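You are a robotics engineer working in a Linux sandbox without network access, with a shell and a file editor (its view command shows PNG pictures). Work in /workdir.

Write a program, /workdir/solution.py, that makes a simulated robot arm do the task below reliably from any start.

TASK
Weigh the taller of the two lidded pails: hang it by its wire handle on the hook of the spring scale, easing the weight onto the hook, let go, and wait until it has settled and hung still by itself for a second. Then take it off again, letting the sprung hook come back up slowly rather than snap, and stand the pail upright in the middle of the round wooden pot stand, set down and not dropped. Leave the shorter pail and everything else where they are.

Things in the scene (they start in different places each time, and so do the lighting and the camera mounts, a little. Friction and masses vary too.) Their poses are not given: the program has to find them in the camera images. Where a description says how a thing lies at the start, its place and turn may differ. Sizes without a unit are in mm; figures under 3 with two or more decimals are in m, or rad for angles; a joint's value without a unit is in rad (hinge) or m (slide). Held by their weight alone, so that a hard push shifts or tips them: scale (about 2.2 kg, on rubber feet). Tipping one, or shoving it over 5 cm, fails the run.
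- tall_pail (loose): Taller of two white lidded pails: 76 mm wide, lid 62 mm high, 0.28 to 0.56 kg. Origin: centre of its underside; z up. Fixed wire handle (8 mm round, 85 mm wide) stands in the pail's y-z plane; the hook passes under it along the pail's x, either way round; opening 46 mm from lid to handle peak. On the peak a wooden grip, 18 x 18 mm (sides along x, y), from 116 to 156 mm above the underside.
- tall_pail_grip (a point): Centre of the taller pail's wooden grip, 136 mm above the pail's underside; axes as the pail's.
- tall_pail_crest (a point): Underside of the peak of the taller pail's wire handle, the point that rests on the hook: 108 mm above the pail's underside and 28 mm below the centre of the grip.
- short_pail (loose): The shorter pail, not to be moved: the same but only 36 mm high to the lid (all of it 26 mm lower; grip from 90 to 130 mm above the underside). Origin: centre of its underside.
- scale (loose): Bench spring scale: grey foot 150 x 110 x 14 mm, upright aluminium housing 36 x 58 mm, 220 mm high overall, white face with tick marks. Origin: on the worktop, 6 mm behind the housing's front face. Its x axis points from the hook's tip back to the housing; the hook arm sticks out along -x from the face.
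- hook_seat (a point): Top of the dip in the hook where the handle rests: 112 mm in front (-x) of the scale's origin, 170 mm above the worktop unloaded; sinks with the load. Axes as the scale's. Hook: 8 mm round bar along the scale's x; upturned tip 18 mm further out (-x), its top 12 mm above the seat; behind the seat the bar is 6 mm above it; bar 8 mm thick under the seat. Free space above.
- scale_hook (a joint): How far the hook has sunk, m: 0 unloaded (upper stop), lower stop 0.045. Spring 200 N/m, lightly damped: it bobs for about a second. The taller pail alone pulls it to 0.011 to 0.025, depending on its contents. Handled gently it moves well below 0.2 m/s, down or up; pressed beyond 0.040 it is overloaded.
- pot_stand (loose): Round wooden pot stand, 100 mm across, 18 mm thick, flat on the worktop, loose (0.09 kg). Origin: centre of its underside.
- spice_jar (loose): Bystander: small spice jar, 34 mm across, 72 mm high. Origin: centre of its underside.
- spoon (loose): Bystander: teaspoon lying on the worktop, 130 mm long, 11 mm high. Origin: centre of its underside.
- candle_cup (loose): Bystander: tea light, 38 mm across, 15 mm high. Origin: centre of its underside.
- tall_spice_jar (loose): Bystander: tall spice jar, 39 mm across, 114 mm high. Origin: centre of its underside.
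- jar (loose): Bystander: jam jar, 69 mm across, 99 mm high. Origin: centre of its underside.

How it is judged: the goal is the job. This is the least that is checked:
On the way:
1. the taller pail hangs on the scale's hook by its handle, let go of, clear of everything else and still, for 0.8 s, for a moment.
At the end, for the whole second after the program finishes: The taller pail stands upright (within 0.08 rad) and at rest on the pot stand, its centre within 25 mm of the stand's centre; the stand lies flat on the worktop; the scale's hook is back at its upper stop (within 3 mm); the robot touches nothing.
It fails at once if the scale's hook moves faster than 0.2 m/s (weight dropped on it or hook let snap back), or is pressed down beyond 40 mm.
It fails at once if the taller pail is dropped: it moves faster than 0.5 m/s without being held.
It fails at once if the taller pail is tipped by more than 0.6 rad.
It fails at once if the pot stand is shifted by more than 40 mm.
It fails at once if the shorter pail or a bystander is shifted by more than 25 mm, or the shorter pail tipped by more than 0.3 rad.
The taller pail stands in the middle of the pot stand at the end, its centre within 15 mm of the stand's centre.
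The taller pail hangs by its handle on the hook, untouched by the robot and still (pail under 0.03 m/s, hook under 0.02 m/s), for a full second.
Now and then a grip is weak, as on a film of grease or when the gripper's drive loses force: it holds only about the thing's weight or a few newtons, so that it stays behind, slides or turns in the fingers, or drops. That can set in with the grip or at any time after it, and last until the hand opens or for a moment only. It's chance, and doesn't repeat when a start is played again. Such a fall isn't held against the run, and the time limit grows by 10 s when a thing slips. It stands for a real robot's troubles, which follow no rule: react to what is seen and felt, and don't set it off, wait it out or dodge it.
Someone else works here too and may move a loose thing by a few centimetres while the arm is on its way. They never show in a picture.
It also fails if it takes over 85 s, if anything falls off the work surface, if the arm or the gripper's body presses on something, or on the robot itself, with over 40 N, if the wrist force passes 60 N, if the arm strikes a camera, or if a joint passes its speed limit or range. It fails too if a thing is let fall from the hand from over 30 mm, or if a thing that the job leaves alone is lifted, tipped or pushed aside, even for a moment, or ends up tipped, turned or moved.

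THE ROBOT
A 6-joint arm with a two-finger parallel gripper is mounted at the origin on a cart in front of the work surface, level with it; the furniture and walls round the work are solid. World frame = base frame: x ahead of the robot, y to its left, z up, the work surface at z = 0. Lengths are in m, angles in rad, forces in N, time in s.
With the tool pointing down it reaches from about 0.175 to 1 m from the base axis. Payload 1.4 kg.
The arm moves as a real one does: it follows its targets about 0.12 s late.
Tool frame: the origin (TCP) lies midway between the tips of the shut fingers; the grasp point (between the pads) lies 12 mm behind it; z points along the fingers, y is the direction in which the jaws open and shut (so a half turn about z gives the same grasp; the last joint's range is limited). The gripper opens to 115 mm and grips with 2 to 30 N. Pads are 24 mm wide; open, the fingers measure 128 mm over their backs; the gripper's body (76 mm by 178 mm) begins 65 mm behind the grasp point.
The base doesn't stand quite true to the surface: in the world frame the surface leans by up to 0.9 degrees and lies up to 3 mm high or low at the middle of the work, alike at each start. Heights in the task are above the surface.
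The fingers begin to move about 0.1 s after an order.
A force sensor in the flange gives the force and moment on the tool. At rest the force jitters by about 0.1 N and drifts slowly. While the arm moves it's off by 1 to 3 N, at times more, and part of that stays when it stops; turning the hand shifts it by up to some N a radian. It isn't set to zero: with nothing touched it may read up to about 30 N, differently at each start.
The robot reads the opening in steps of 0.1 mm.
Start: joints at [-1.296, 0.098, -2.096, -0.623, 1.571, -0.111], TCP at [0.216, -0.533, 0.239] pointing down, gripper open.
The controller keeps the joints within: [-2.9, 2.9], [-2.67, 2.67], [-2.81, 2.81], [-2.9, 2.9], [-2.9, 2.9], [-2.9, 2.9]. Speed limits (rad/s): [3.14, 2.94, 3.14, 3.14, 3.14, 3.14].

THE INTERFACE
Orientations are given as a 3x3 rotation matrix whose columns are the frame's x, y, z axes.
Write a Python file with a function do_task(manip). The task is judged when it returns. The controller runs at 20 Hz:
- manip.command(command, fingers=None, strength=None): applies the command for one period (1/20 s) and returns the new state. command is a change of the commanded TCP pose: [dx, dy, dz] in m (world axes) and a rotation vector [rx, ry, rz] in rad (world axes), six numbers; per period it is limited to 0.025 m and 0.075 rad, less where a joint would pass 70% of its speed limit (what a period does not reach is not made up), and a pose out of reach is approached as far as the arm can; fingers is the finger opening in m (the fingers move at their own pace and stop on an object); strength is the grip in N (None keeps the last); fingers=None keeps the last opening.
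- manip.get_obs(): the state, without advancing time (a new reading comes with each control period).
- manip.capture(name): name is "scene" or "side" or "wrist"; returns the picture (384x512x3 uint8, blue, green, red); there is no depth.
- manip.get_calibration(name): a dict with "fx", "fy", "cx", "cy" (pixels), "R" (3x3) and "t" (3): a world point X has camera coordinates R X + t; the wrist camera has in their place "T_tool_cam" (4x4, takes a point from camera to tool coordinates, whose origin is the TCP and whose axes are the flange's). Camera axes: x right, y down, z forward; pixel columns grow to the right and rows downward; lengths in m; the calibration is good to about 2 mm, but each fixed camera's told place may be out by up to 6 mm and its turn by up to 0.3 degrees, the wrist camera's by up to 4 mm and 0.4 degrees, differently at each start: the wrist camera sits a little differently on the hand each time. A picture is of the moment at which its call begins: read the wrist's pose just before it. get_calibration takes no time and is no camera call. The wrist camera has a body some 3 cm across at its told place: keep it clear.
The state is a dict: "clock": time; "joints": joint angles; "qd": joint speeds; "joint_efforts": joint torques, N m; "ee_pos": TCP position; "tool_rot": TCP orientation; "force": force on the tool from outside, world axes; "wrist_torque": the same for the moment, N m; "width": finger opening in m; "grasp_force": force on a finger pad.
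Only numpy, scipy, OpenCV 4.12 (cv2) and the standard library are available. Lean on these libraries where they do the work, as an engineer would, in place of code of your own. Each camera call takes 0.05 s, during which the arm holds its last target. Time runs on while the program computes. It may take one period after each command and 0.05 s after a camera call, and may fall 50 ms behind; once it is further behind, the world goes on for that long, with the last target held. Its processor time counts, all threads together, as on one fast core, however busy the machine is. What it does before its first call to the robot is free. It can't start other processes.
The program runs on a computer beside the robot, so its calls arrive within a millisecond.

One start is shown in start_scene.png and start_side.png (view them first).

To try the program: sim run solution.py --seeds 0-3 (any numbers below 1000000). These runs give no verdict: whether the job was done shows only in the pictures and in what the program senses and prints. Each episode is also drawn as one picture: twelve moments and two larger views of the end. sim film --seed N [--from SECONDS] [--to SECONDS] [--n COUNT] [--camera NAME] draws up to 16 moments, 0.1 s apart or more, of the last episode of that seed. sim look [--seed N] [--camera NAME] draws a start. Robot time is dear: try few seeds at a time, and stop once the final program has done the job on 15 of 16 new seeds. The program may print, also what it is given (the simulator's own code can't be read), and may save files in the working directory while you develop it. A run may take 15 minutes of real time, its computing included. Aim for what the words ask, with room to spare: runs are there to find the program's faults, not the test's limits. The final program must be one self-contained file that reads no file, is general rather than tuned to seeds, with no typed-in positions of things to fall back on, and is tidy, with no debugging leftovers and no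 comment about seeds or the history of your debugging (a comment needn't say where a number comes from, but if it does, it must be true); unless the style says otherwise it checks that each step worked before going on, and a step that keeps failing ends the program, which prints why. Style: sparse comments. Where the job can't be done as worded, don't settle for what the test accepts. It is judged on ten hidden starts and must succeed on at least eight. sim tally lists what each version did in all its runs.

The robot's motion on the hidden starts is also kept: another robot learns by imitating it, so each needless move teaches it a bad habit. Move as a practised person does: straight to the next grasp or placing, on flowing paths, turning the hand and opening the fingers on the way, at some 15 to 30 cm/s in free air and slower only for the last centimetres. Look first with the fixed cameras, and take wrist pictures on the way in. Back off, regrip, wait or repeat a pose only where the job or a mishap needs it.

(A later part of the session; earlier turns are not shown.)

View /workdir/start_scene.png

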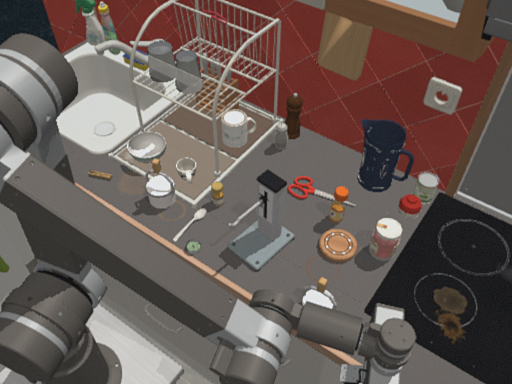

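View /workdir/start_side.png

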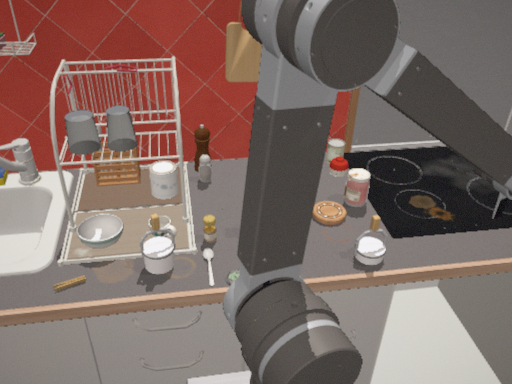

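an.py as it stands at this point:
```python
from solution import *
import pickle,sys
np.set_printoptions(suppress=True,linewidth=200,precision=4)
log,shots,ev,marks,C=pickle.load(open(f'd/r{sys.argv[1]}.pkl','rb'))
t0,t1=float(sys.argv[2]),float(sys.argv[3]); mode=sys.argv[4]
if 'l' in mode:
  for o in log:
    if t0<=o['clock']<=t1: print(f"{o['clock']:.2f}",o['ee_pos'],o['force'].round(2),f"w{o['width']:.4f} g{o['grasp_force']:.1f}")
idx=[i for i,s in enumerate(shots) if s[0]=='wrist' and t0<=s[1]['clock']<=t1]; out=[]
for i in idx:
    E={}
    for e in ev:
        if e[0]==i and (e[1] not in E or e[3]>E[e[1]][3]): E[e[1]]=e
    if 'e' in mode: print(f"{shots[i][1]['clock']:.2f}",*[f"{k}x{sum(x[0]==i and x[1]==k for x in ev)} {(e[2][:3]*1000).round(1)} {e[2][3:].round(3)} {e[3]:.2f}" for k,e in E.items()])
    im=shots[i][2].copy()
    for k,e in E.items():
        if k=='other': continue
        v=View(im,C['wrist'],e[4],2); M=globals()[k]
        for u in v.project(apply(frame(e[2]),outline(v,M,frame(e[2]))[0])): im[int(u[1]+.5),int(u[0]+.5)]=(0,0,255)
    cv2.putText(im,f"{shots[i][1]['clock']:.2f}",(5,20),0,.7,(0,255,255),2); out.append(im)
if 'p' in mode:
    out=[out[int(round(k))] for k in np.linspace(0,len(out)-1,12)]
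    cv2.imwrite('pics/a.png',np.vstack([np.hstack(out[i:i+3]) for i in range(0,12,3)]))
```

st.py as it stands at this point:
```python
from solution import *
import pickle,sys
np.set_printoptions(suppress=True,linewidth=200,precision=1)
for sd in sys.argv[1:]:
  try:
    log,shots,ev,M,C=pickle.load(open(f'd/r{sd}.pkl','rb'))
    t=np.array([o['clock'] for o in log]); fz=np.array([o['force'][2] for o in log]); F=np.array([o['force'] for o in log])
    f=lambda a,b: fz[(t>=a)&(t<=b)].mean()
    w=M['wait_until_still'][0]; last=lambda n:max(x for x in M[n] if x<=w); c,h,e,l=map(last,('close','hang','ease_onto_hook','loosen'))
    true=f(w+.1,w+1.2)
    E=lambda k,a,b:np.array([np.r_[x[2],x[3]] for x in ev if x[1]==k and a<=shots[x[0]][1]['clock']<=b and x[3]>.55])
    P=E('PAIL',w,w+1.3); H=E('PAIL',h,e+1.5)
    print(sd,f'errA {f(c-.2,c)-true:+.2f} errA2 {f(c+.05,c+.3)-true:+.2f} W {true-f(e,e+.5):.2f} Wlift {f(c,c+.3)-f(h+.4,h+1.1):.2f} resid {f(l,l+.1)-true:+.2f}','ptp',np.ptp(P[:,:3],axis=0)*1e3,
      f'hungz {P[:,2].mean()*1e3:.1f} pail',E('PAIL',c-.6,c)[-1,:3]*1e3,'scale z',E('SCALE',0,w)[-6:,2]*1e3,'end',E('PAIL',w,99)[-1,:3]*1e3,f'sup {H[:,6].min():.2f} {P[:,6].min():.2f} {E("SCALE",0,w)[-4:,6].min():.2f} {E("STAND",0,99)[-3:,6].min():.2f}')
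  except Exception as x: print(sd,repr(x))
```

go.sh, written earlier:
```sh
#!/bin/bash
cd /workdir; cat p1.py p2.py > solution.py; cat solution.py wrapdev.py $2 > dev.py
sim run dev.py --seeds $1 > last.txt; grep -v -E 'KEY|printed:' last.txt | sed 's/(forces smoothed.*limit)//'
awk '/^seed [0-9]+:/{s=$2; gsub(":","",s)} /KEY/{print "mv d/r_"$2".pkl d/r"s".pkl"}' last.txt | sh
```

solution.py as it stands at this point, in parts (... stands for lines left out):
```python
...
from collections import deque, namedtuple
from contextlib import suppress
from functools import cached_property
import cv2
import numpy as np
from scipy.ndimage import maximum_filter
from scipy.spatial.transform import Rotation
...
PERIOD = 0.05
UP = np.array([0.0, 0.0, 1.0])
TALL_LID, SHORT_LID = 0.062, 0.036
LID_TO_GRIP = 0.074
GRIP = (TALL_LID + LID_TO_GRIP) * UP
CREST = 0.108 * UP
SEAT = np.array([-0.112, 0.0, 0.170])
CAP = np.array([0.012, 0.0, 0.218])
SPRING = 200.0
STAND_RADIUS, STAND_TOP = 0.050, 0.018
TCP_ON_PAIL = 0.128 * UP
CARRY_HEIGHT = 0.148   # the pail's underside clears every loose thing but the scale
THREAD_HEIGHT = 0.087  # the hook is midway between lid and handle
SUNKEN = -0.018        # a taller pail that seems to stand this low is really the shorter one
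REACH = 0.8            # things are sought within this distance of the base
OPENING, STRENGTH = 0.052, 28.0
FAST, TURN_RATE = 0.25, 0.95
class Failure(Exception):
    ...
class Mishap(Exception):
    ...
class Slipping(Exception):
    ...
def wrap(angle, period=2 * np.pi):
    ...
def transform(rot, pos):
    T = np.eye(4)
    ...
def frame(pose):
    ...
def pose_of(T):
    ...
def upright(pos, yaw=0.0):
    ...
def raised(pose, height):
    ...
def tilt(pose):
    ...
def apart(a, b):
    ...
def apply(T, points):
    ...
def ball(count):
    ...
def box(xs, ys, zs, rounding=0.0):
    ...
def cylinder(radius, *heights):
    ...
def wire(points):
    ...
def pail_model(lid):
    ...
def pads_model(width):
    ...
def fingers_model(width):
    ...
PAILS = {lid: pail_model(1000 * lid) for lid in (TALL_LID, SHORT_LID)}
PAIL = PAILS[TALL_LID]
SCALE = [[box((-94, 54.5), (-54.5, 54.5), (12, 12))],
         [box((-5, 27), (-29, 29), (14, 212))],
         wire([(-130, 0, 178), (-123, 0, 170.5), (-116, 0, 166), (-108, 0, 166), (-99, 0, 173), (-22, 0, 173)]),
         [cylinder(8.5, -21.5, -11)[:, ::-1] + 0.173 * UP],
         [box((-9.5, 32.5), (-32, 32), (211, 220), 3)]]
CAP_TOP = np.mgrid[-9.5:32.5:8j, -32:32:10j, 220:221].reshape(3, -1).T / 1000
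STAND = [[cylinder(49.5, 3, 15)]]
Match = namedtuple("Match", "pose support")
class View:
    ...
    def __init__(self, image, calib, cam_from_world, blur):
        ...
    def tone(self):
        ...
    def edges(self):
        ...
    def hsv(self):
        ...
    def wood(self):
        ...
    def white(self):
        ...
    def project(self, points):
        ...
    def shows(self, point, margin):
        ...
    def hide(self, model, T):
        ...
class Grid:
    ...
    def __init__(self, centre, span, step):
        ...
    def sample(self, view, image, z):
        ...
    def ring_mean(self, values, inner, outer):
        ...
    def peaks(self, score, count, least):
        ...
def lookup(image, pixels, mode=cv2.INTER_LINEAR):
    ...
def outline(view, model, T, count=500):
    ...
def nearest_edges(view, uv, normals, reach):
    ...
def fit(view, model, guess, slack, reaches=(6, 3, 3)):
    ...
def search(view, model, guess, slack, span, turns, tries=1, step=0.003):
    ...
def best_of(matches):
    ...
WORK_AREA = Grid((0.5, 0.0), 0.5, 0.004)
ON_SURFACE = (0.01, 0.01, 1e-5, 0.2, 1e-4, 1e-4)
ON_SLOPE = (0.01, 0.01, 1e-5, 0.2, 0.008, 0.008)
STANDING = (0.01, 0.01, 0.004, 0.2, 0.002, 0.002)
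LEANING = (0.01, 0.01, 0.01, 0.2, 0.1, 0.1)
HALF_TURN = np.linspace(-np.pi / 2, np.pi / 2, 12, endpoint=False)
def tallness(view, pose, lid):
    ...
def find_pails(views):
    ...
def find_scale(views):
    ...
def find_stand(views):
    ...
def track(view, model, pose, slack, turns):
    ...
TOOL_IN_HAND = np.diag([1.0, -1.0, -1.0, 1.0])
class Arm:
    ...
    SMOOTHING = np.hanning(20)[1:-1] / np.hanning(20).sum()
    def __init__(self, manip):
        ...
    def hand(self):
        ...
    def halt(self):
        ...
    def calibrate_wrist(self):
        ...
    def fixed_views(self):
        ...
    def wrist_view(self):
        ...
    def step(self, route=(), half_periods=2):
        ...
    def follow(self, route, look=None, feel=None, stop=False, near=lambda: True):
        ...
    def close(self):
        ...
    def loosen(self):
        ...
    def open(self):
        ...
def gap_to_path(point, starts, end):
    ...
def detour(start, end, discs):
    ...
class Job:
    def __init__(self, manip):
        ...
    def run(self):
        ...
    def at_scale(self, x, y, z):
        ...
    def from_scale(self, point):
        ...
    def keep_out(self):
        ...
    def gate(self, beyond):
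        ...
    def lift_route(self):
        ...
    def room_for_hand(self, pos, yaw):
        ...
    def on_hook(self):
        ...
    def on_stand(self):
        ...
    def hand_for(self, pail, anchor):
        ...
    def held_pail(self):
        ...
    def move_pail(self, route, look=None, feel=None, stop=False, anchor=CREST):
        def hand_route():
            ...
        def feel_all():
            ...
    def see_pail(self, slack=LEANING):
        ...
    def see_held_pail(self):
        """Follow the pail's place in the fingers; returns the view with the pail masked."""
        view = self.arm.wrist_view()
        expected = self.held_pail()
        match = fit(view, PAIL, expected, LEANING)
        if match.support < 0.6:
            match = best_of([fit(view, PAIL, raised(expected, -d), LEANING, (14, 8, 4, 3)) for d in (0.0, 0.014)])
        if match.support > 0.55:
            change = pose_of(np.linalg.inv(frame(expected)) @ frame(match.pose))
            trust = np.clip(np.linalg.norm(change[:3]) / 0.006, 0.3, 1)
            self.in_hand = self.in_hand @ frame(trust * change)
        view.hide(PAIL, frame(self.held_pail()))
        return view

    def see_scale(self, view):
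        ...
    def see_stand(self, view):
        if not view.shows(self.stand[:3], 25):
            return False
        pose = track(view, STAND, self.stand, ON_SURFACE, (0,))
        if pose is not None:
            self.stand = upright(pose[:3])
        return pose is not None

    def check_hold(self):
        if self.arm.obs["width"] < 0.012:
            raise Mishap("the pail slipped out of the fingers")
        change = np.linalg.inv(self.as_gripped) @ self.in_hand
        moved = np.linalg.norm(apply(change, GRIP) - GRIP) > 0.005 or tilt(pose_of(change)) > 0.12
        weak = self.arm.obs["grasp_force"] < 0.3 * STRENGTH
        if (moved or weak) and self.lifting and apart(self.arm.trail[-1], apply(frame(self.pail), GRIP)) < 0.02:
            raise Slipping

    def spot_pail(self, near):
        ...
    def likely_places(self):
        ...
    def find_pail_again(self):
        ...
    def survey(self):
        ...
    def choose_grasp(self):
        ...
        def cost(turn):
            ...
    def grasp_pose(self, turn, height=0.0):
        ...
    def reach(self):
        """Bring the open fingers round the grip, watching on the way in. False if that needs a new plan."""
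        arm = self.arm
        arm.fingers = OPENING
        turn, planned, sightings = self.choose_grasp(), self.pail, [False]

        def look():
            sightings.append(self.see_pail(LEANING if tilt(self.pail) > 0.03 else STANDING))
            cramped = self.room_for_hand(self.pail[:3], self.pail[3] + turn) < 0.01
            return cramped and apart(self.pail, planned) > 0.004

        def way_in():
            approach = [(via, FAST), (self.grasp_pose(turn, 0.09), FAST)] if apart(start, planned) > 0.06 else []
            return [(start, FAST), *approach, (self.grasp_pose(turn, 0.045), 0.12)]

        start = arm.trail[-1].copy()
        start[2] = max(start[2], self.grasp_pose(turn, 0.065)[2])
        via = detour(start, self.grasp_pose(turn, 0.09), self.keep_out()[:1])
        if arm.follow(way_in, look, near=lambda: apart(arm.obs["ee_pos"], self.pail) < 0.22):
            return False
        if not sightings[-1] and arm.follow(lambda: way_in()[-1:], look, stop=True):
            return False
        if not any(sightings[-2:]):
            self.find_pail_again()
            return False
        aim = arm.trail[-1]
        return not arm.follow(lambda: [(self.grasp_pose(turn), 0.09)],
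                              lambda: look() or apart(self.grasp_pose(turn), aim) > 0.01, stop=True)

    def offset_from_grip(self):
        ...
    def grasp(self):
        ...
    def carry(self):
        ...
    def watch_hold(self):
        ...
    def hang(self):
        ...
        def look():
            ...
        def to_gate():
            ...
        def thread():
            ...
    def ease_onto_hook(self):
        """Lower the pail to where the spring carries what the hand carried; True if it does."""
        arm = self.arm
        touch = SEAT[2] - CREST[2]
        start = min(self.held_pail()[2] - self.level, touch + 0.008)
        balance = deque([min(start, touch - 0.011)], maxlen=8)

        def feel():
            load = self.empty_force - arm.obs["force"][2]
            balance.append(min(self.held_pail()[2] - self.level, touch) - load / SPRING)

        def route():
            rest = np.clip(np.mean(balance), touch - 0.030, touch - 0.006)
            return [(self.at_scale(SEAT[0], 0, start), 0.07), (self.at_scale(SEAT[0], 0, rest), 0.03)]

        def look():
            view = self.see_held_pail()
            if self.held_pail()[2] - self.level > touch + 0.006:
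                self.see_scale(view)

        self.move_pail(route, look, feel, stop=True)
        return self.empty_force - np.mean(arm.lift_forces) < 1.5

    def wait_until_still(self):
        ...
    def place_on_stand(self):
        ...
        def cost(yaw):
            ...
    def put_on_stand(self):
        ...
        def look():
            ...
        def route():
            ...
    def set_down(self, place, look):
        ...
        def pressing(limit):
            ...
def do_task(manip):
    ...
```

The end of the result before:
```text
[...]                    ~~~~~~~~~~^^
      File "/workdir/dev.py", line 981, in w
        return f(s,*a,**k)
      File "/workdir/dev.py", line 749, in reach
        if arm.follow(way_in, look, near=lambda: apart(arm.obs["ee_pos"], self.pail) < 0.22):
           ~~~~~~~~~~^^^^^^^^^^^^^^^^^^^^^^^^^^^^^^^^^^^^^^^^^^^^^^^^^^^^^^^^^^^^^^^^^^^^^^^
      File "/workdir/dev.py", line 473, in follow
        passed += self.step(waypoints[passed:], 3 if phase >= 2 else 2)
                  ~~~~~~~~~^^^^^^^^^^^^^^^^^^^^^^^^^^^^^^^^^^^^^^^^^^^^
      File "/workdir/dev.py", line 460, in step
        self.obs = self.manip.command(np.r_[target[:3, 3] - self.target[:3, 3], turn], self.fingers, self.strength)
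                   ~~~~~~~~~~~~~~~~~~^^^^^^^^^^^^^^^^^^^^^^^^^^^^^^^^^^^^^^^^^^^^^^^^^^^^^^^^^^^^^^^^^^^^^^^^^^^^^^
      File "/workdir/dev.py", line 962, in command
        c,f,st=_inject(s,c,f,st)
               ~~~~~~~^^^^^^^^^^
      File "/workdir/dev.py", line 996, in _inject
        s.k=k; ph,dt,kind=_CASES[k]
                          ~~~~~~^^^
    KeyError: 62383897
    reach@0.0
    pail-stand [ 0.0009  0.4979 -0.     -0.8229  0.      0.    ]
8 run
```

```bash
cd /workdir; sed -i 's/_CASES\[k\]/_CASES[min(_CASES,key=lambda x:abs(x-k))]/' inj.py; ./go.sh 0,1,2,3,4,6,7,8 inj.py | cut -c1-400 | grep -v '\^\^' | head -80
```

```text
seed 0: ran (22.62 s, 0.57 s of it while the program computed)
  peaks : {'wrist_N': 10.82, 'joint_speed': 0.42}
    At 5.8 s: the pail slipped out of the fingers.
    Done: the taller pail was weighed and stands on the pot stand.
    reach@0.0 close@4.2 hang@4.7 set_down@5.1 open@5.4 find_pail_again@5.8 close@7.0 hang@7.4 ease_onto_hook@10.6 loosen@12.5 open@12.9 wait_until_still@13.2 close@14.8 put_on_stand@15.3 set_down@18.7 open@20.2
    pail-stand [ 0.0014 -0.0011  0.0181 -0.1921 -0.0187 -0.0037]
seed 1: ran (13.3 s, 1.0 s of it while the program computed)
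  peaks : {'wrist_N': 5.17, 'joint_speed': 0.25}
    Stopped: the taller pail is not to be seen standing or hanging anywhere.
    reach@0.0 close@5.5 hang@6.0 open@8.2 find_pail_again@8.6
    pail-stand [-0.1012  0.2724  0.1322  0.6217 -0.0153 -0.003 ]
seed 2: ran (23.81 s, 0.31 s of it while the program computed)
  peaks : {'wrist_N': 10.65, 'joint_speed': 0.42}; upsets: ['tall_pail was moved 19 mm at 2.2 s']
    At 14.8 s: the pail slipped out of the fingers.
    Done: the taller pail was weighed and stands on the pot stand.
    reach@0.0 reach@2.2 close@5.1 hang@5.5 ease_onto_hook@8.6 loosen@10.3 open@10.6 wait_until_still@10.9 close@12.5 put_on_stand@13.0 ease_onto_hook@14.1 open@14.4 find_pail_again@14.8 close@15.8 put_on_stand@16.2 set_down@19.7 open@21.4
    pail-stand [ 0.001   0.0011  0.0132 -0.7647 -0.0179  0.0063]
seed 3: ran (21.88 s, 0.38 s of it while the program computed)
  peaks : {'wrist_N': 9.13, 'joint_speed': 0.31}; upsets: ['tall_pail was moved 25 mm at 2.2 s']
    At 5.6 s: the grip was too weak.
    Done: the taller pail was weighed and stands on the pot stand.
    reach@0.0 close@4.2 hang@4.6 set_down@4.7 open@5.3 close@5.6 hang@6.1 ease_onto_hook@10.0 loosen@11.8 open@12.2 wait_until_still@12.5 close@14.1 put_on_stand@14.6 set_down@17.7 open@19.4
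    pail-stand [ 0.0009 -0.0005  0.0131 -0.2116 -0.0159 -0.0093]
seed 4: ran (21.24 s, 0.44 s of it while the program computed)
  peaks : {'wrist_N': 11.57, 'joint_speed': 0.27}
    At 14.1 s: the grip was too weak.
    Done: the taller pail was weighed and stands on the pot stand.
    reach@0.0 close@5.2 hang@5.6 ease_onto_hook@8.3 loosen@9.9 open@10.3 wait_until_still@10.6 close@12.7 put_on_stand@13.2 ease_onto_hook@13.2 open@13.8 close@14.1 put_on_stand@14.6 set_down@17.4 open@18.8
    pail-stand [ 0.0022 -0.0015  0.0205  0.026  -0.0218 -0.0075]
seed 6: ran (24.37 s, 0.47 s of it while the program computed)
  peaks : {'wrist_N': 16.18, 'joint_speed': 0.35}
    At 17.2 s: the pail slipped out of the fingers.
    Done: the taller pail was weighed and stands on the pot stand.
    reach@0.0 close@5.4 hang@5.9 ease_onto_hook@9.1 loosen@10.6 open@11.0 wait_until_still@11.3 close@13.4 put_on_stand@13.8 set_down@16.3 open@16.8 find_pail_again@17.2 reach@17.2 close@19.0 put_on_stand@19.5 set_down@20.6 open@22.0
    pail-stand [ 0.0013 -0.0008  0.0205  0.1667 -0.0204 -0.0068]
seed 7: ran (13.92 s, 1.18 s of it while the program computed)
  peaks : {'wrist_N': 6.38, 'joint_speed': 0.21}
    Stopped: the taller pail is not to be seen standing or hanging anywhere.
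    reach@0.0 close@3.7 hang@4.1 ease_onto_hook@7.3 loosen@8.5 open@8.9 find_pail_again@9.2
    pail-stand [ 0.0546 -0.3324  0.0527 -0.0915 -0.0212 -0.0017]
seed 8: ran (21.05 s, 0.4 s of it while the program computed)
  peaks : {'wrist_N': 13.58, 'joint_speed': 0.43}; upsets: ['tall_pail was moved 16 mm at 4.1 s']
    Done: the taller pail was weighed and stands on the pot stand.
    reach@0.0 reach@4.2 close@5.8 hang@6.2 ease_onto_hook@8.7 loosen@10.4 open@10.8 wait_until_still@11.1 close@13.3 put_on_stand@13.8 set_down@17.3 open@18.6
    pail-stand [ 0.001  -0.0007  0.0195 -0.29   -0.0301 -0.0037]
seed 0 drawn, picture: /workdir/pics/film_73_0.png
seed 1 drawn, picture: /workdir/pics/film_73_1.png
seed 2 drawn, picture: /workdir/pics/film_73_2.png
seed 3 drawn, picture: /workdir/pics/film_73_3.png
seed 4 drawn, picture: /workdir/pics/film_73_4.png
seed 6 drawn, picture: /workdir/pics/film_73_6.png
seed 7 drawn, picture: /workdir/pics/film_73_7.png
seed 8 drawn, picture: /workdir/pics/film_73_8.png
8 run
```

```bash
cd /workdir; python3 an.py 1 7.5 13 ep | cut -c1-150; cp pics/a.png pics/b.png; python3 an.py 7 5 13 ep| cut -c1-150; python3 an.py 7 5.2 6.4 l; python3 an.py 8 3 6 e; python3 an.py 8 8.7 10 l;python3 an.py 2 1.5 5 e
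```

View /workdir/pics/b.png

View /workdir/pics/film_73_7.png

```text
7.58 PAILx1 [415.7 163.  140.2] [ 0.778 -0.01   0.001] 0.83
7.83 PAILx1 [400.2 102.6 130.2] [ 0.714 -0.014 -0.   ] 0.82 SCALEx3 [551.  -18.3  -9.2] [ 0.542 -0.018 -0.004] 0.69
8.07 PAILx3 [383.5  44.  124.2] [ 0.583 -0.056  0.017] 0.16 SCALEx1 [550.8 -17.3  -9.2] [ 0.541 -0.006 -0.005] 0.71
8.57 PAILx10 [388.6 -15.  -12.5] [ 0.001 -0.002  0.004] 0.24
9.55 PAILx10 [391.4  -7.6  18. ] [0.247 0.045 0.02 ] 0.22
11.85 PAILx10 [ 617.1 -244.2  -29.6] [ 0.017 -0.009 -0.009] 0.88
5.23 PAILx1 [ 558.  -328.4  144.9] [-0.386 -0.033 -0.004] 0.85
5.48 PAILx1 [ 522.1 -276.5  145.4] [-0.327 -0.024 -0.002] 0.84
5.73 PAILx3 [ 483.4 -224.   125.8] [-0.226  0.041  0.002] 0.34
5.98 PAILx3 [ 453.9 -163.5  120. ] [-0.143 -0.049  0.103] 0.22 SCALEx3 [600.8 -56.3  -4. ] [-0.093 -0.014 -0.014] 0.71
6.23 PAILx3 [ 429.  -122.9  143.7] [-0.287 -0.153  0.01 ] 0.16 SCALEx1 [601.4 -54.1  -4. ] [-0.089 -0.009  0.001] 0.93
6.48 PAILx3 [407.4 -76.6 107.7] [-0.122 -0.049  0.01 ] 0.18 SCALEx1 [601.7 -54.7  -4. ] [-0.087 -0.011 -0.006] 0.75
6.63 PAILx3 [419.9 -67.7  87.6] [-0.026 -0.223 -0.041] 0.24 SCALEx1 [601.6 -53.7  -4. ] [-0.082 -0.01  -0.004] 0.75
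6.88 PAILx3 [417.5 -54.5  81.3] [-0.172 -0.064 -0.016] 0.19 SCALEx1 [601.8 -54.   -4. ] [-0.087 -0.014 -0.006] 0.72
7.13 PAILx3 [441.5 -48.   78.4] [ 0.008 -0.006 -0.057] 0.27 SCALEx1 [602.  -54.6  -4. ] [-0.091 -0.009 -0.003] 0.73
7.38 PAILx3 [471.1 -48.7  82.8] [-0.012 -0.062 -0.05 ] 0.26 SCALEx1 [602.6 -54.5  -4. ] [-0.076 -0.008 -0.008] 0.61
7.63 PAILx3 [486.  -49.   76.6] [-0.003  0.065 -0.039] 0.26 SCALEx1 [602.4 -54.8  -4. ] [-0.083 -0.008 -0.005] 0.54
7.88 PAILx3 [485.6 -48.3  70.1] [-0.063  0.085 -0.038] 0.29 SCALEx1 [602.2 -55.1  -4. ] [-0.092 -0.015 -0.004] 0.58
8.13 PAILx3 [486.6 -47.2  67.9] [-0.115  0.071 -0.025] 0.31
8.38 PAILx3 [489.8 -49.9  36.4] [-0.034 -0.043 -0.081] 0.23
9.18 PAILx3 [499.6 -63.1  57.2] [-0.396  0.01  -0.03 ] 0.33
9.23 PAILx10 [468.2 -74.3  -0.1] [-0.298  0.063  0.038] 0.38
10.12 PAILx10 [470.6 -76.4   0.8] [-0.32  -0.004  0.046] 0.40
12.40 PAILx10 [ 395.8 -351.2  -33.7] [ 0.252 -0.012 -0.014] 0.81
5.23 [ 0.555  -0.3266  0.2741] [ 2.41 -8.93 -3.14] w0.0178 g28.0
5.33 [ 0.5409 -0.3064  0.2759] [-0.26 -7.05 -4.45] w0.0178 g28.0
5.38 [ 0.5341 -0.2968  0.2753] [ 2.3  -8.4  -4.96] w0.0178 g28.0
5.43 [ 0.5272 -0.2865  0.2748] [ 1.63 -7.43 -4.11] w0.0178 g28.0
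5.48 [ 0.52   -0.2756  0.2745] [ 1.32 -7.92 -5.29] w0.0178 g28.0
5.58 [ 0.5049 -0.2533  0.2744] [ 0.82 -6.09 -4.47] w0.0181 g2.0
5.63 [ 0.499  -0.2443  0.275 ] [ 1.61 -7.62 -3.86] w0.0181 g2.0
5.68 [ 0.4928 -0.2344  0.2755] [ 1.92 -8.27 -0.93] w0.0161 g0.0
5.73 [ 0.4863 -0.224   0.2762] [ 1.12 -7.03  1.63] w0.0171 g0.0
5.83 [ 0.4718 -0.2022  0.2769] [-0.84 -7.82  1.39] w0.0178 g0.0
5.88 [ 0.4656 -0.1931  0.2772] [ 1.47 -7.85  1.77] w0.0179 g0.0
5.93 [ 0.4592 -0.183   0.2772] [-0.36 -9.07 -0.84] w0.0179 g0.0
5.98 [ 0.4521 -0.1723  0.2771] [ 0.5  -8.98  1.64] w0.0179 g0.0
6.08 [ 0.4369 -0.1501  0.2767] [ 0.46 -7.88  0.35] w0.0179 g0.0
6.13 [ 0.4309 -0.141   0.2769] [ 0.49 -7.73  1.05] w0.0179 g0.0
6.18 [ 0.4246 -0.1308  0.277 ] [ 0.24 -6.24  0.15] w0.0179 g0.0
6.23 [ 0.4183 -0.1202  0.2768] [-0.58 -6.61  1.77] w0.0179 g0.0
6.33 [ 0.4079 -0.0998  0.2748] [-0.35 -6.57  1.57] w0.0179 g0.0
6.38 [ 0.4053 -0.0924  0.2725] [ 0.04 -7.28  1.49] w0.0179 g0.0
3.05 PAILx1 [437.8 165.1  -2.9] [-0.779 -0.002  0.002] 0.74
3.30 PAILx1 [439.1 167.5  -4.5] [-0.78  -0.003  0.004] 0.75
3.55 PAILx1 [440.7 169.3  -7.6] [-0.77  -0.006  0.007] 0.84
3.80 PAILx1 [441.4 168.7  -8. ] [-0.764 -0.011  0.007] 0.85
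4.00 PAILx1 [441.4 168.1  -8.8] [-0.772 -0.015  0.007] 0.88
4.25 PAILx3 [450.1 181.2  -8.8] [-0.77  -0.017  0.007] 0.85
4.40 PAILx1 [450.  181.   -8.5] [-0.768 -0.018  0.006] 0.83
4.65 PAILx1 [449.7 181.2  -8.7] [-0.77  -0.017  0.006] 0.83
4.85 PAILx1 [450.4 181.2  -8.2] [-0.769 -0.018  0.006] 0.88
5.10 PAILx1 [450.2 180.9  -8.9] [-0.766 -0.018  0.006] 0.85
5.35 PAILx1 [450.1 180.9  -8.4] [-0.768 -0.018  0.006] 0.81
5.60 PAILx1 [450.  180.8  -8. ] [-0.77  -0.018  0.006] 0.80
8.70 [0.514  0.0305 0.2087] [3.92 0.26 3.11] w0.0178 g28.0
8.75 [0.5187 0.0292 0.2086] [2.85 1.5  3.28] w0.0178 g28.0
8.85 [0.5284 0.0265 0.2085] [4.46 0.27 2.72] w0.0178 g28.0
8.90 [0.5316 0.0256 0.2079] [4.44 1.14 2.75] w0.0178 g28.0
8.95 [0.5341 0.0249 0.2069] [ 5.03 -0.09  3.63] w0.0178 g28.0
9.00 [0.5359 0.0243 0.2051] [ 4.61 -0.65  3.99] w0.0178 g28.0
9.10 [0.5374 0.0238 0.1996] [ 4.29 -0.85  3.73] w0.0178 g28.0
9.15 [0.5374 0.0237 0.1968] [ 4.16 -0.21  3.62] w0.0178 g28.0
9.20 [0.538  0.0235 0.1946] [ 3.34 -0.22  7.49] w0.0203 g0.0
9.25 [0.5385 0.0234 0.1926] [2.84 0.89 7.52] w0.0214 g0.0
9.35 [0.5384 0.0233 0.1882] [3.74 0.71 7.47] w0.0220 g0.0
9.40 [0.5382 0.0233 0.1866] [4.4  0.15 7.63] w0.0220 g0.0
9.45 [0.5382 0.0233 0.1853] [3.05 0.88 7.73] w0.0185 g0.2
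9.50 [0.5381 0.0234 0.184 ] [3.42 1.15 5.81] w0.0178 g28.0
9.60 [0.5376 0.0234 0.1823] [4.57 0.59 5.49] w0.0178 g28.0
9.65 [0.5376 0.0234 0.1823] [3.86 0.64 6.13] w0.0178 g28.0
9.70 [0.5374 0.0234 0.1826] [4.23 0.11 5.63] w0.0178 g28.0
9.75 [0.5371 0.0234 0.1833] [4.79 0.19 5.4 ] w0.0178 g28.0
9.85 [0.5373 0.0234 0.1866] [3.35 0.28 5.05] w0.0178 g28.0
9.90 [0.5377 0.0233 0.1882] [ 4.02 -0.13  5.01] w0.0178 g28.0
9.95 [0.538  0.0233 0.1894] [3.92 0.3  5.13] w0.0178 g28.0
10.00 [0.5382 0.0233 0.1899] [3.51 0.03 4.61] w0.0178 g28.0
1.52 PAILx1 [ 481.1 -324.5   -6.9] [-0.412 -0.005  0.001] 0.83
1.77 PAILx1 [ 480.1 -326.1   -3.9] [-0.399 -0.007  0.001] 0.84
2.02 PAILx1 [ 480.1 -326.7   -4.2] [-0.39  -0.011 -0.003] 0.87
2.23 PAILx3 [ 496.7 -336.    -5. ] [-0.391 -0.013 -0.007] 0.88
2.38 PAILx1 [ 496.5 -336.    -4.9] [-0.391 -0.014 -0.01 ] 0.90
2.62 PAILx1 [ 496.5 -336.    -4.5] [-0.391 -0.014 -0.012] 0.90
2.88 PAILx1 [ 496.7 -336.1   -4.9] [-0.386 -0.016 -0.012] 0.92
3.12 PAILx1 [ 496.7 -336.1   -5.1] [-0.387 -0.017 -0.011] 0.91
3.38 PAILx1 [ 496.7 -335.9   -5.4] [-0.383 -0.018 -0.01 ] 0.90
3.62 PAILx1 [ 496.6 -335.9   -5.2] [-0.387 -0.02  -0.008] 0.89
3.88 PAILx1 [ 496.6 -335.8   -5.5] [-0.386 -0.021 -0.007] 0.88
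4.17 PAILx1 [ 496.4 -335.9   -5.3] [-0.384 -0.021 -0.006] 0.84
4.42 PAILx1 [ 496.3 -336.    -5.3] [-0.388 -0.021 -0.005] 0.83
4.67 PAILx1 [ 496.2 -335.8   -5.1] [-0.389 -0.02  -0.003] 0.81
4.92 PAILx1 [ 496.2 -335.8   -4.5] [-0.39  -0.02  -0.002] 0.82
```

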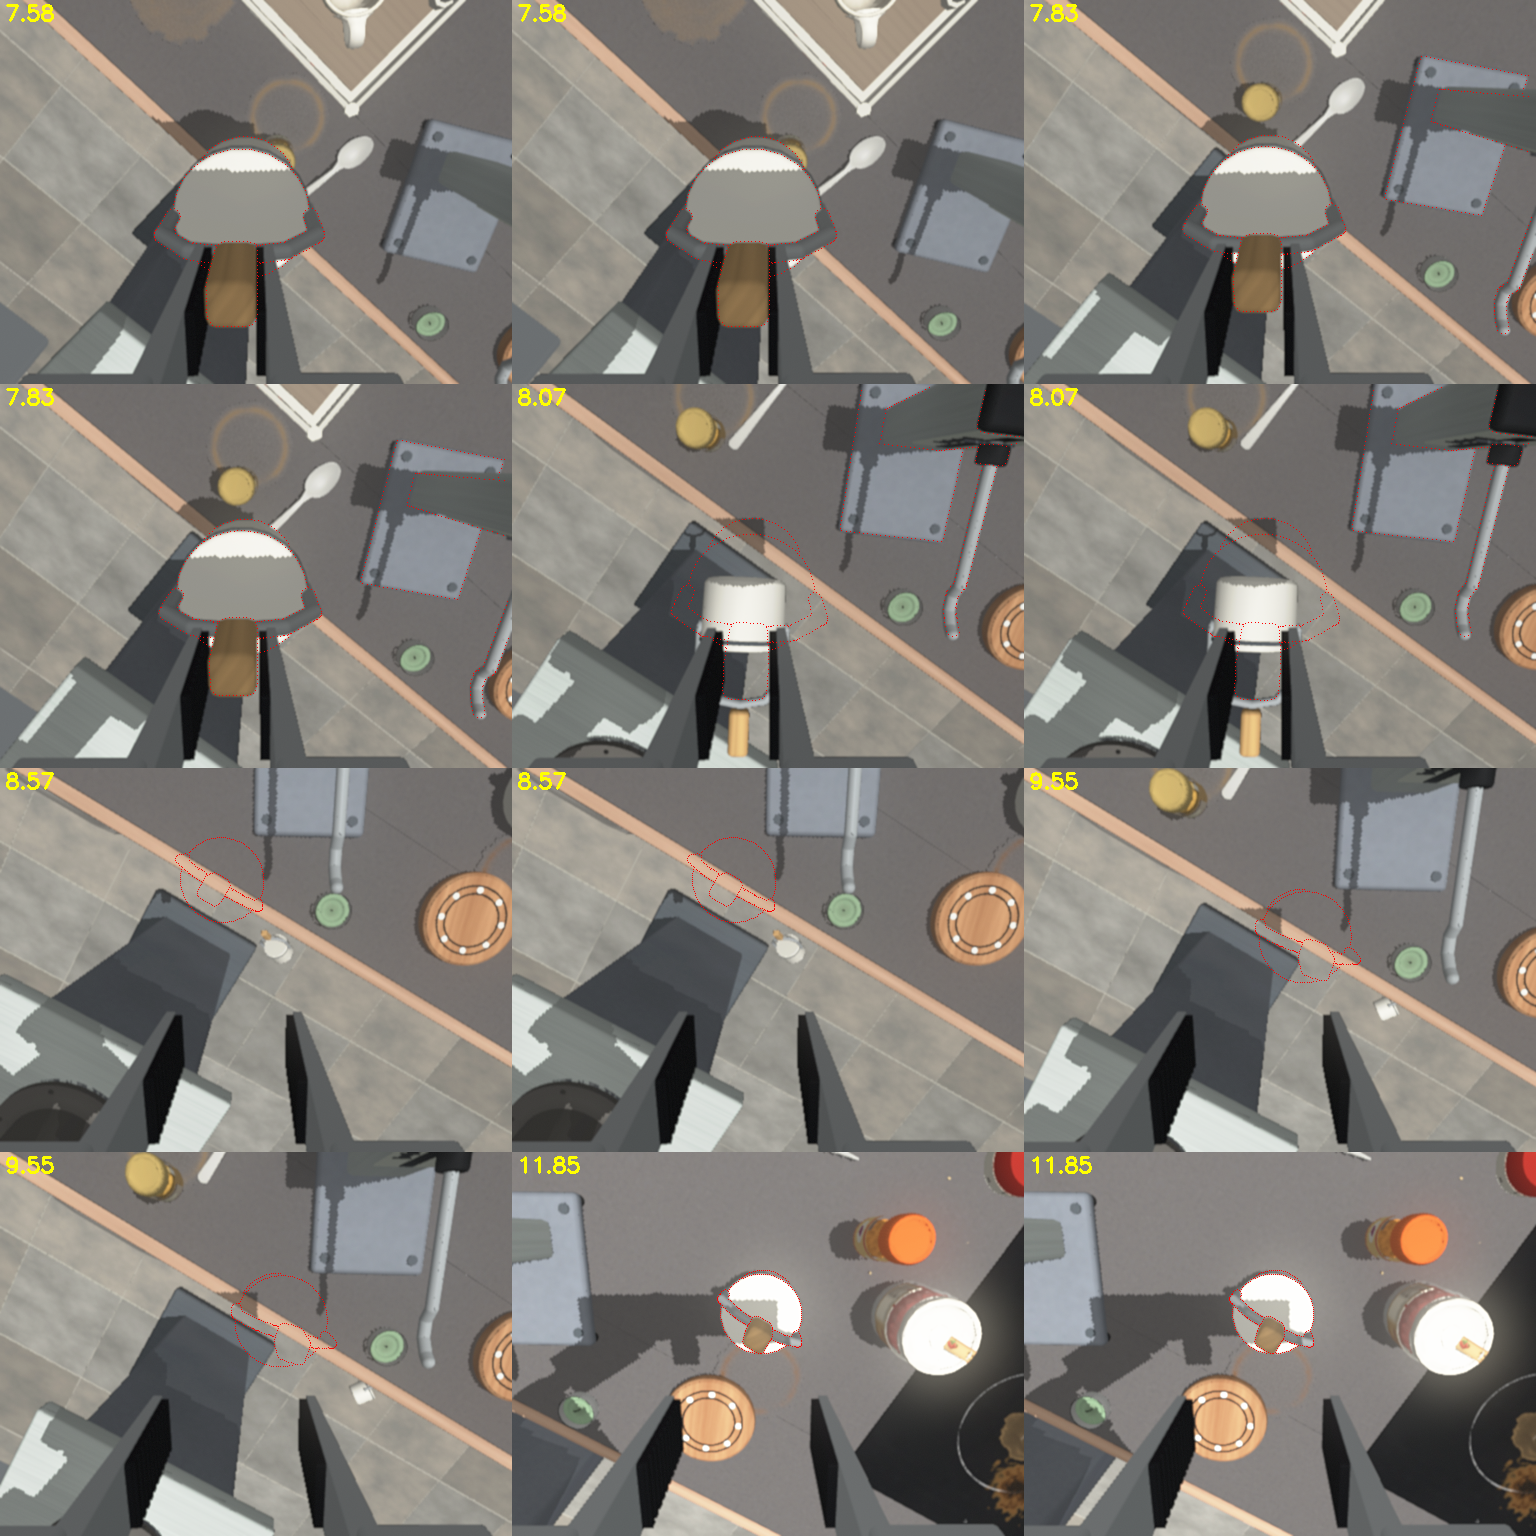

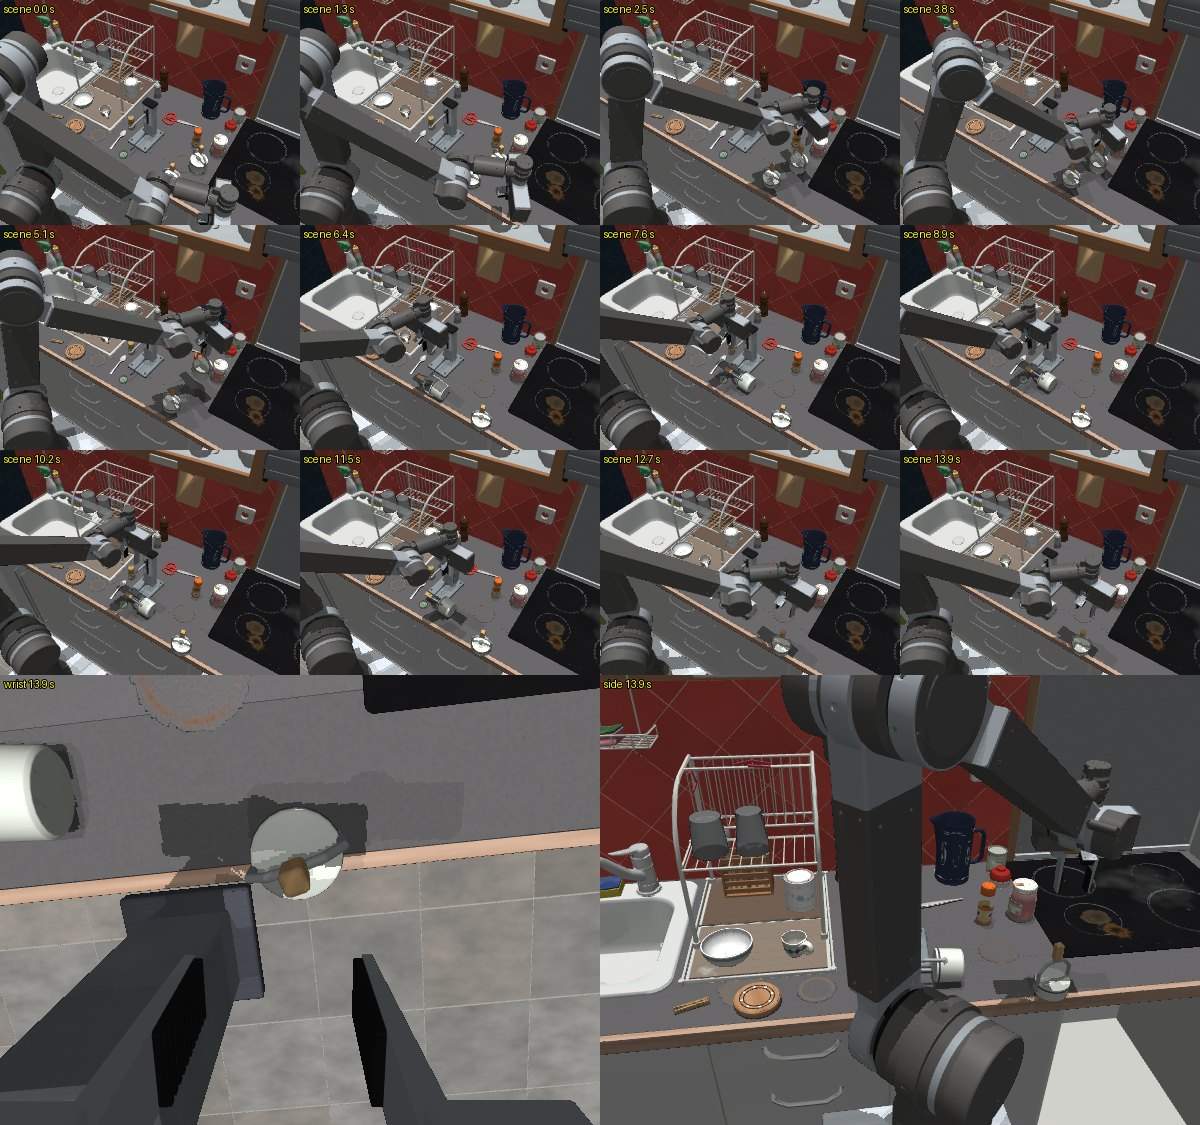

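```bash
cd /workdir; python3 an.py 8 3.9 4.9 l; for a in "2 2.15 2.25" "3 2.15 2.25" "20 1.85 1.95" "23 2.15 2.25" "27 3.55 3.65"; do python3 an.py $a l | head -1; done
python3 - <<'E'
s=open('p2.py').read()
s=s.replace('''            self.in_hand = self.in_hand @ frame(trust * change)
''','''            self.in_hand = self.in_hand @ frame(trust * change)
        elif match.support < 0.4 and self.load() < 1.5:
            raise Mishap("the pail is no longer in the fingers")
''')
s=s.replace('''    def check_hold(self):''','''    def load(self):
        return self.empty_force - np.mean(self.arm.lift_forces)

    def check_hold(self):''')
s=s.replace('''        return self.empty_force - np.mean(arm.lift_forces) < 1.5
''','''        for _ in range(2):
            if abs(self.load()) > 0.6:
                self.move_pail(lambda: route()[-1:], look, feel, stop=True)
        return self.load() < 1.5
''')
s=s.replace('''            approach = [(via, FAST), (self.grasp_pose(turn, 0.09), FAST)] if apart(start, planned) > 0.06 else []
''','''            approach = [(via, FAST), (self.grasp_pose(turn, 0.09), FAST)] if far else []
''')
s=s.replace('''        start[2] = max(start[2], self.grasp_pose(turn, 0.065)[2])
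''','''        far = apart(start, planned) > 0.06
        start[2] = max(start[2], self.grasp_pose(turn, 0.075 if far else 0.045)[2])
''')
s=s.replace('''        return not arm.follow(lambda: [(self.grasp_pose(turn), 0.09)],
                              lambda: look() or apart(self.grasp_pose(turn), aim) > 0.01, stop=True)
''','''        moved = arm.follow(lambda: [(self.grasp_pose(turn), 0.09)],
                           lambda: look() or apart(self.grasp_pose(turn), aim) > 0.01, stop=True)
        if moved or not any(sightings[-2:]):
            arm.halt()
            return False
        return True
''')
open('p2.py','w').write(s)
E
./go.sh 100-107; python3 st.py 10{0..7}
```

```text
3.90 [0.4375 0.1658 0.203 ] [2.47 0.15 6.98] w0.0520 g0.0
3.95 [0.438  0.1674 0.1981] [2.99 0.07 7.58] w0.0520 g0.0
4.00 [0.4388 0.1682 0.193 ] [ 1.41 -0.54  7.96] w0.0520 g0.0
4.10 [0.4386 0.1685 0.1801] [1.39 0.25 6.3 ] w0.0520 g0.0
4.15 [0.4382 0.1684 0.1745] [ 1.16 -0.6   7.25] w0.0520 g0.0
4.20 [0.4388 0.1686 0.1696] [ 0.66 -0.22  7.58] w0.0520 g0.0
4.25 [0.4392 0.1687 0.1646] [ 1.91 -0.35  7.29] w0.0520 g0.0
4.35 [0.439  0.1687 0.1541] [1.49 0.21 6.96] w0.0520 g0.0
4.40 [0.4386 0.1686 0.1501] [1.44 0.2  7.57] w0.0520 g0.0
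4.50 [0.4394 0.1687 0.1441] [ 2.18 -0.86  7.33] w0.0520 g0.0
4.55 [0.4388 0.1686 0.142 ] [1.   0.2  7.18] w0.0520 g0.0
4.60 [0.4382 0.1685 0.1419] [1.33 0.02 7.92] w0.0520 g0.0
4.65 [0.4372 0.1682 0.1443] [1.99 0.05 6.16] w0.0520 g0.2
4.75 [0.4383 0.1689 0.1594] [1.9  0.39 6.1 ] w0.0520 g0.0
4.80 [0.4405 0.1701 0.1679] [1.97 0.31 7.17] w0.0520 g0.0
4.85 [0.4422 0.1718 0.174 ] [ 2.03 -0.06  8.89] w0.0520 g0.0
2.17 [ 0.4801 -0.3255  0.1976] [ -0.66  -3.25 -11.95] w0.0520 g0.0
2.17 [ 0.496  -0.3308  0.2269] [ 2.75  0.64 -0.93] w0.0520 g0.0
1.93 [ 0.3198 -0.468   0.2306] [ 7.86 -2.33  1.86] w0.0520 g0.0
2.17 [ 0.4888 -0.343   0.2266] [-12.42   5.4    0.49] w0.0520 g0.0
3.62 [0.4255 0.1298 0.2226] [-2.77 -0.45  1.76] w0.0520 g0.0
seed 100: ran (18.96 s, 0.46 s of it while the program computed)
  peaks : {'wrist_N': 6.46, 'joint_speed': 0.36}
    Done: the taller pail was weighed and stands on the pot stand.
    reach@0.0 close@3.8 hang@4.3 ease_onto_hook@7.0 loosen@8.7 open@9.1 wait_until_still@9.4 close@11.0 put_on_stand@11.5 set_down@15.1 open@16.5
    pail-stand [ 0.0009 -0.0006  0.0187 -0.2146 -0.0297 -0.004 ]
seed 101: ran (20.18 s, 0.28 s of it while the program computed)
  peaks : {'wrist_N': 8.62, 'joint_speed': 0.22}
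    Done: the taller pail was weighed and stands on the pot stand.
    reach@0.0 close@3.8 hang@4.2 ease_onto_hook@6.8 loosen@9.1 open@9.4 wait_until_still@9.7 close@11.8 put_on_stand@12.3 set_down@16.0 open@17.7
    pail-stand [ 0.0012  0.      0.0125  0.0543 -0.0208 -0.0057]
seed 102: ran (18.89 s, 0.59 s of it while the program computed)
  peaks : {'wrist_N': 13.51, 'joint_speed': 0.3}; upsets: ['tall_pail was moved 26 mm at 2.0 s']
    Done: the taller pail was weighed and stands on the pot stand.
    reach@0.0 close@3.6 hang@4.1 ease_onto_hook@7.5 loosen@9.1 open@9.4 wait_until_still@9.7 close@11.3 put_on_stand@11.8 set_down@14.8 open@16.4
    pail-stand [ 0.001   0.0001  0.0148  0.1521 -0.0213 -0.0077]
seed 103: ran (23.0 s, 0.65 s of it while the program computed)
  peaks : {'wrist_N': 10.39, 'joint_speed': 0.28}; upsets: ['tall_pail was moved 18 mm at 3.5 s']
    At 6.6 s: the pail slipped out of the fingers.
    Done: the taller pail was weighed and stands on the pot stand.
    reach@0.0 close@5.2 hang@5.6 open@6.2 find_pail_again@6.6 reach@6.6 close@8.6 hang@9.0 ease_onto_hook@11.8 loosen@13.3 open@13.7 wait_until_still@13.9 close@15.6 put_on_stand@16.1 set_down@19.1 open@20.5
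    pail-stand [ 0.0016 -0.0012  0.0214 -0.0751 -0.0214 -0.0059]
seed 104: ran (20.05 s, 0.4 s of it while the program computed)
  peaks : {'wrist_N': 8.94, 'joint_speed': 0.5}
    Done: the taller pail was weighed and stands on the pot stand.
    reach@0.0 close@3.9 hang@4.3 ease_onto_hook@7.5 loosen@9.3 open@9.7 wait_until_still@10.0 close@12.1 put_on_stand@12.6 set_down@15.9 open@17.6
    pail-stand [ 0.0015  0.0006  0.0132 -0.6391 -0.0252  0.0039]
seed 105: ran (20.54 s, 0.69 s of it while the program computed)
  peaks : {'wrist_N': 12.68, 'joint_speed': 0.31}; upsets: ['tall_pail was moved 29 mm at 3.2 s']
    Done: the taller pail was weighed and stands on the pot stand.
    reach@0.0 reach@3.3 close@4.7 hang@5.1 ease_onto_hook@8.6 loosen@10.4 open@10.7 wait_until_still@11.0 close@12.6 put_on_stand@13.1 set_down@16.5 open@18.1
    pail-stand [ 0.0008 -0.0004  0.016  -0.3052 -0.025  -0.0025]
seed 106: ran (18.82 s, 0.42 s of it while the program computed)
  peaks : {'wrist_N': 11.24, 'joint_speed': 0.23}
    Done: the taller pail was weighed and stands on the pot stand.
    reach@0.0 close@3.1 hang@3.6 ease_onto_hook@6.3 loosen@8.8 open@9.1 wait_until_still@9.4 close@11.0 put_on_stand@11.5 set_down@14.8 open@16.4
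    pail-stand [ 0.0003 -0.0001  0.014  -0.0634 -0.0217 -0.0065]
seed 107: ran (19.32 s, 0.42 s of it while the program computed)
  peaks : {'wrist_N': 8.52, 'joint_speed': 0.38}
    Done: the taller pail was weighed and stands on the pot stand.
    reach@0.0 close@5.1 hang@5.5 ease_onto_hook@8.3 loosen@9.9 open@10.3 wait_until_still@10.6 close@12.2 put_on_stand@12.7 set_down@15.6 open@16.9
    pail-stand [ 0.0015 -0.0007  0.0206  0.0239 -0.03   -0.0052]
seed 100 drawn, picture: /workdir/pics/film_81_100.png
seed 101 drawn, picture: /workdir/pics/film_81_101.png
seed 102 drawn, picture: /workdir/pics/film_81_102.png
seed 103 drawn, picture: /workdir/pics/film_81_103.png
seed 104 drawn, picture: /workdir/pics/film_81_104.png
seed 105 drawn, picture: /workdir/pics/film_81_105.png
seed 106 drawn, picture: /workdir/pics/film_81_106.png
seed 107 drawn, picture: /workdir/pics/film_81_107.png
8 run
100 errA +0.33 errA2 +0.03 W 4.26 Wlift 4.34 resid -0.13 ptp [0.9 0.6 0.3] hungz 37.8 pail [ 500.1 -212.4   -5.6] scale z [-5.6 -5.6 -5.6 -5.6 -5.6 -5.6] end [ 672.9 -198.5   13.1] sup 0.74 0.79 0.64 0.95
101 errA -0.18 errA2 -0.16 W 5.27 Wlift 5.87 resid +0.36 ptp [1.8 0.7 0.4] hungz 32.4 pail [ 609.1 -215.8   -4.3] scale z [-4.3 -4.3 -4.3 -4.3 -4.3 -4.3] end [442.2 283.6   8.2] sup 0.73 0.79 0.72 0.88
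102 errA +0.41 errA2 +0.67 W 3.30 Wlift 3.86 resid +0.95 ptp [0.1 0.7 0.3] hungz 42.8 pail [ 402.4 -230.8   -5.8] scale z [-5.8 -5.8 -5.8 -5.8 -5.8 -5.8] end [472.3 245.8   9. ] sup 0.67 0.76 0.65 0.86
103 errA +0.63 errA2 +0.14 W 3.45 Wlift 3.80 resid +0.45 ptp [0.1 0.1 0.1] hungz 40.9 pail [481.7 184.8  -8.1] scale z [-8.1 -8.1 -8.1 -8.1 -8.1 -8.1] end [ 545.8 -329.    13.3] sup 0.73 0.77 0.71 0.89
104 errA -0.49 errA2 -0.66 W 5.44 Wlift 5.32 resid -0.56 ptp [1.1 0.9 0.7] hungz 32.0 pail [ 470.8 -275.7   -5. ] scale z [-5. -5. -5. -5. -5. -5.] end [448.2 293.8   8.2] sup 0.75 0.80 0.68 0.91
105 errA -0.34 errA2 -0.45 W 4.34 Wlift 4.67 resid -0.27 ptp [1.3 1.3 0.6] hungz 34.1 pail [ 642.6 -272.4   -4.1] scale z [-4.1 -4.1 -4.1 -4.1 -4.1 -4.1] end [ 500.2 -235.2   11.9] sup 0.72 0.78 0.61 0.88
106 errA +0.46 errA2 +0.47 W 5.30 Wlift 6.24 resid +0.61 ptp [0.3 1.2 0.8] hungz 32.6 pail [ 447.  -371.8   -4.7] scale z [-4.7 -4.7 -4.7 -4.7 -4.7 -4.7] end [452.9 136.1   9.2] sup 0.63 0.72 0.68 0.87
107 errA +0.17 errA2 +0.16 W 3.61 Wlift 4.20 resid -0.26 ptp [3.  1.3 0.4] hungz 37.8 pail [451.4 184.6  -8.5] scale z [-8.5 -8.5 -8.5 -8.5 -8.5 -8.5] end [ 510.8 -280.8   12.1] sup 0.71 0.76 0.72 0.94
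```

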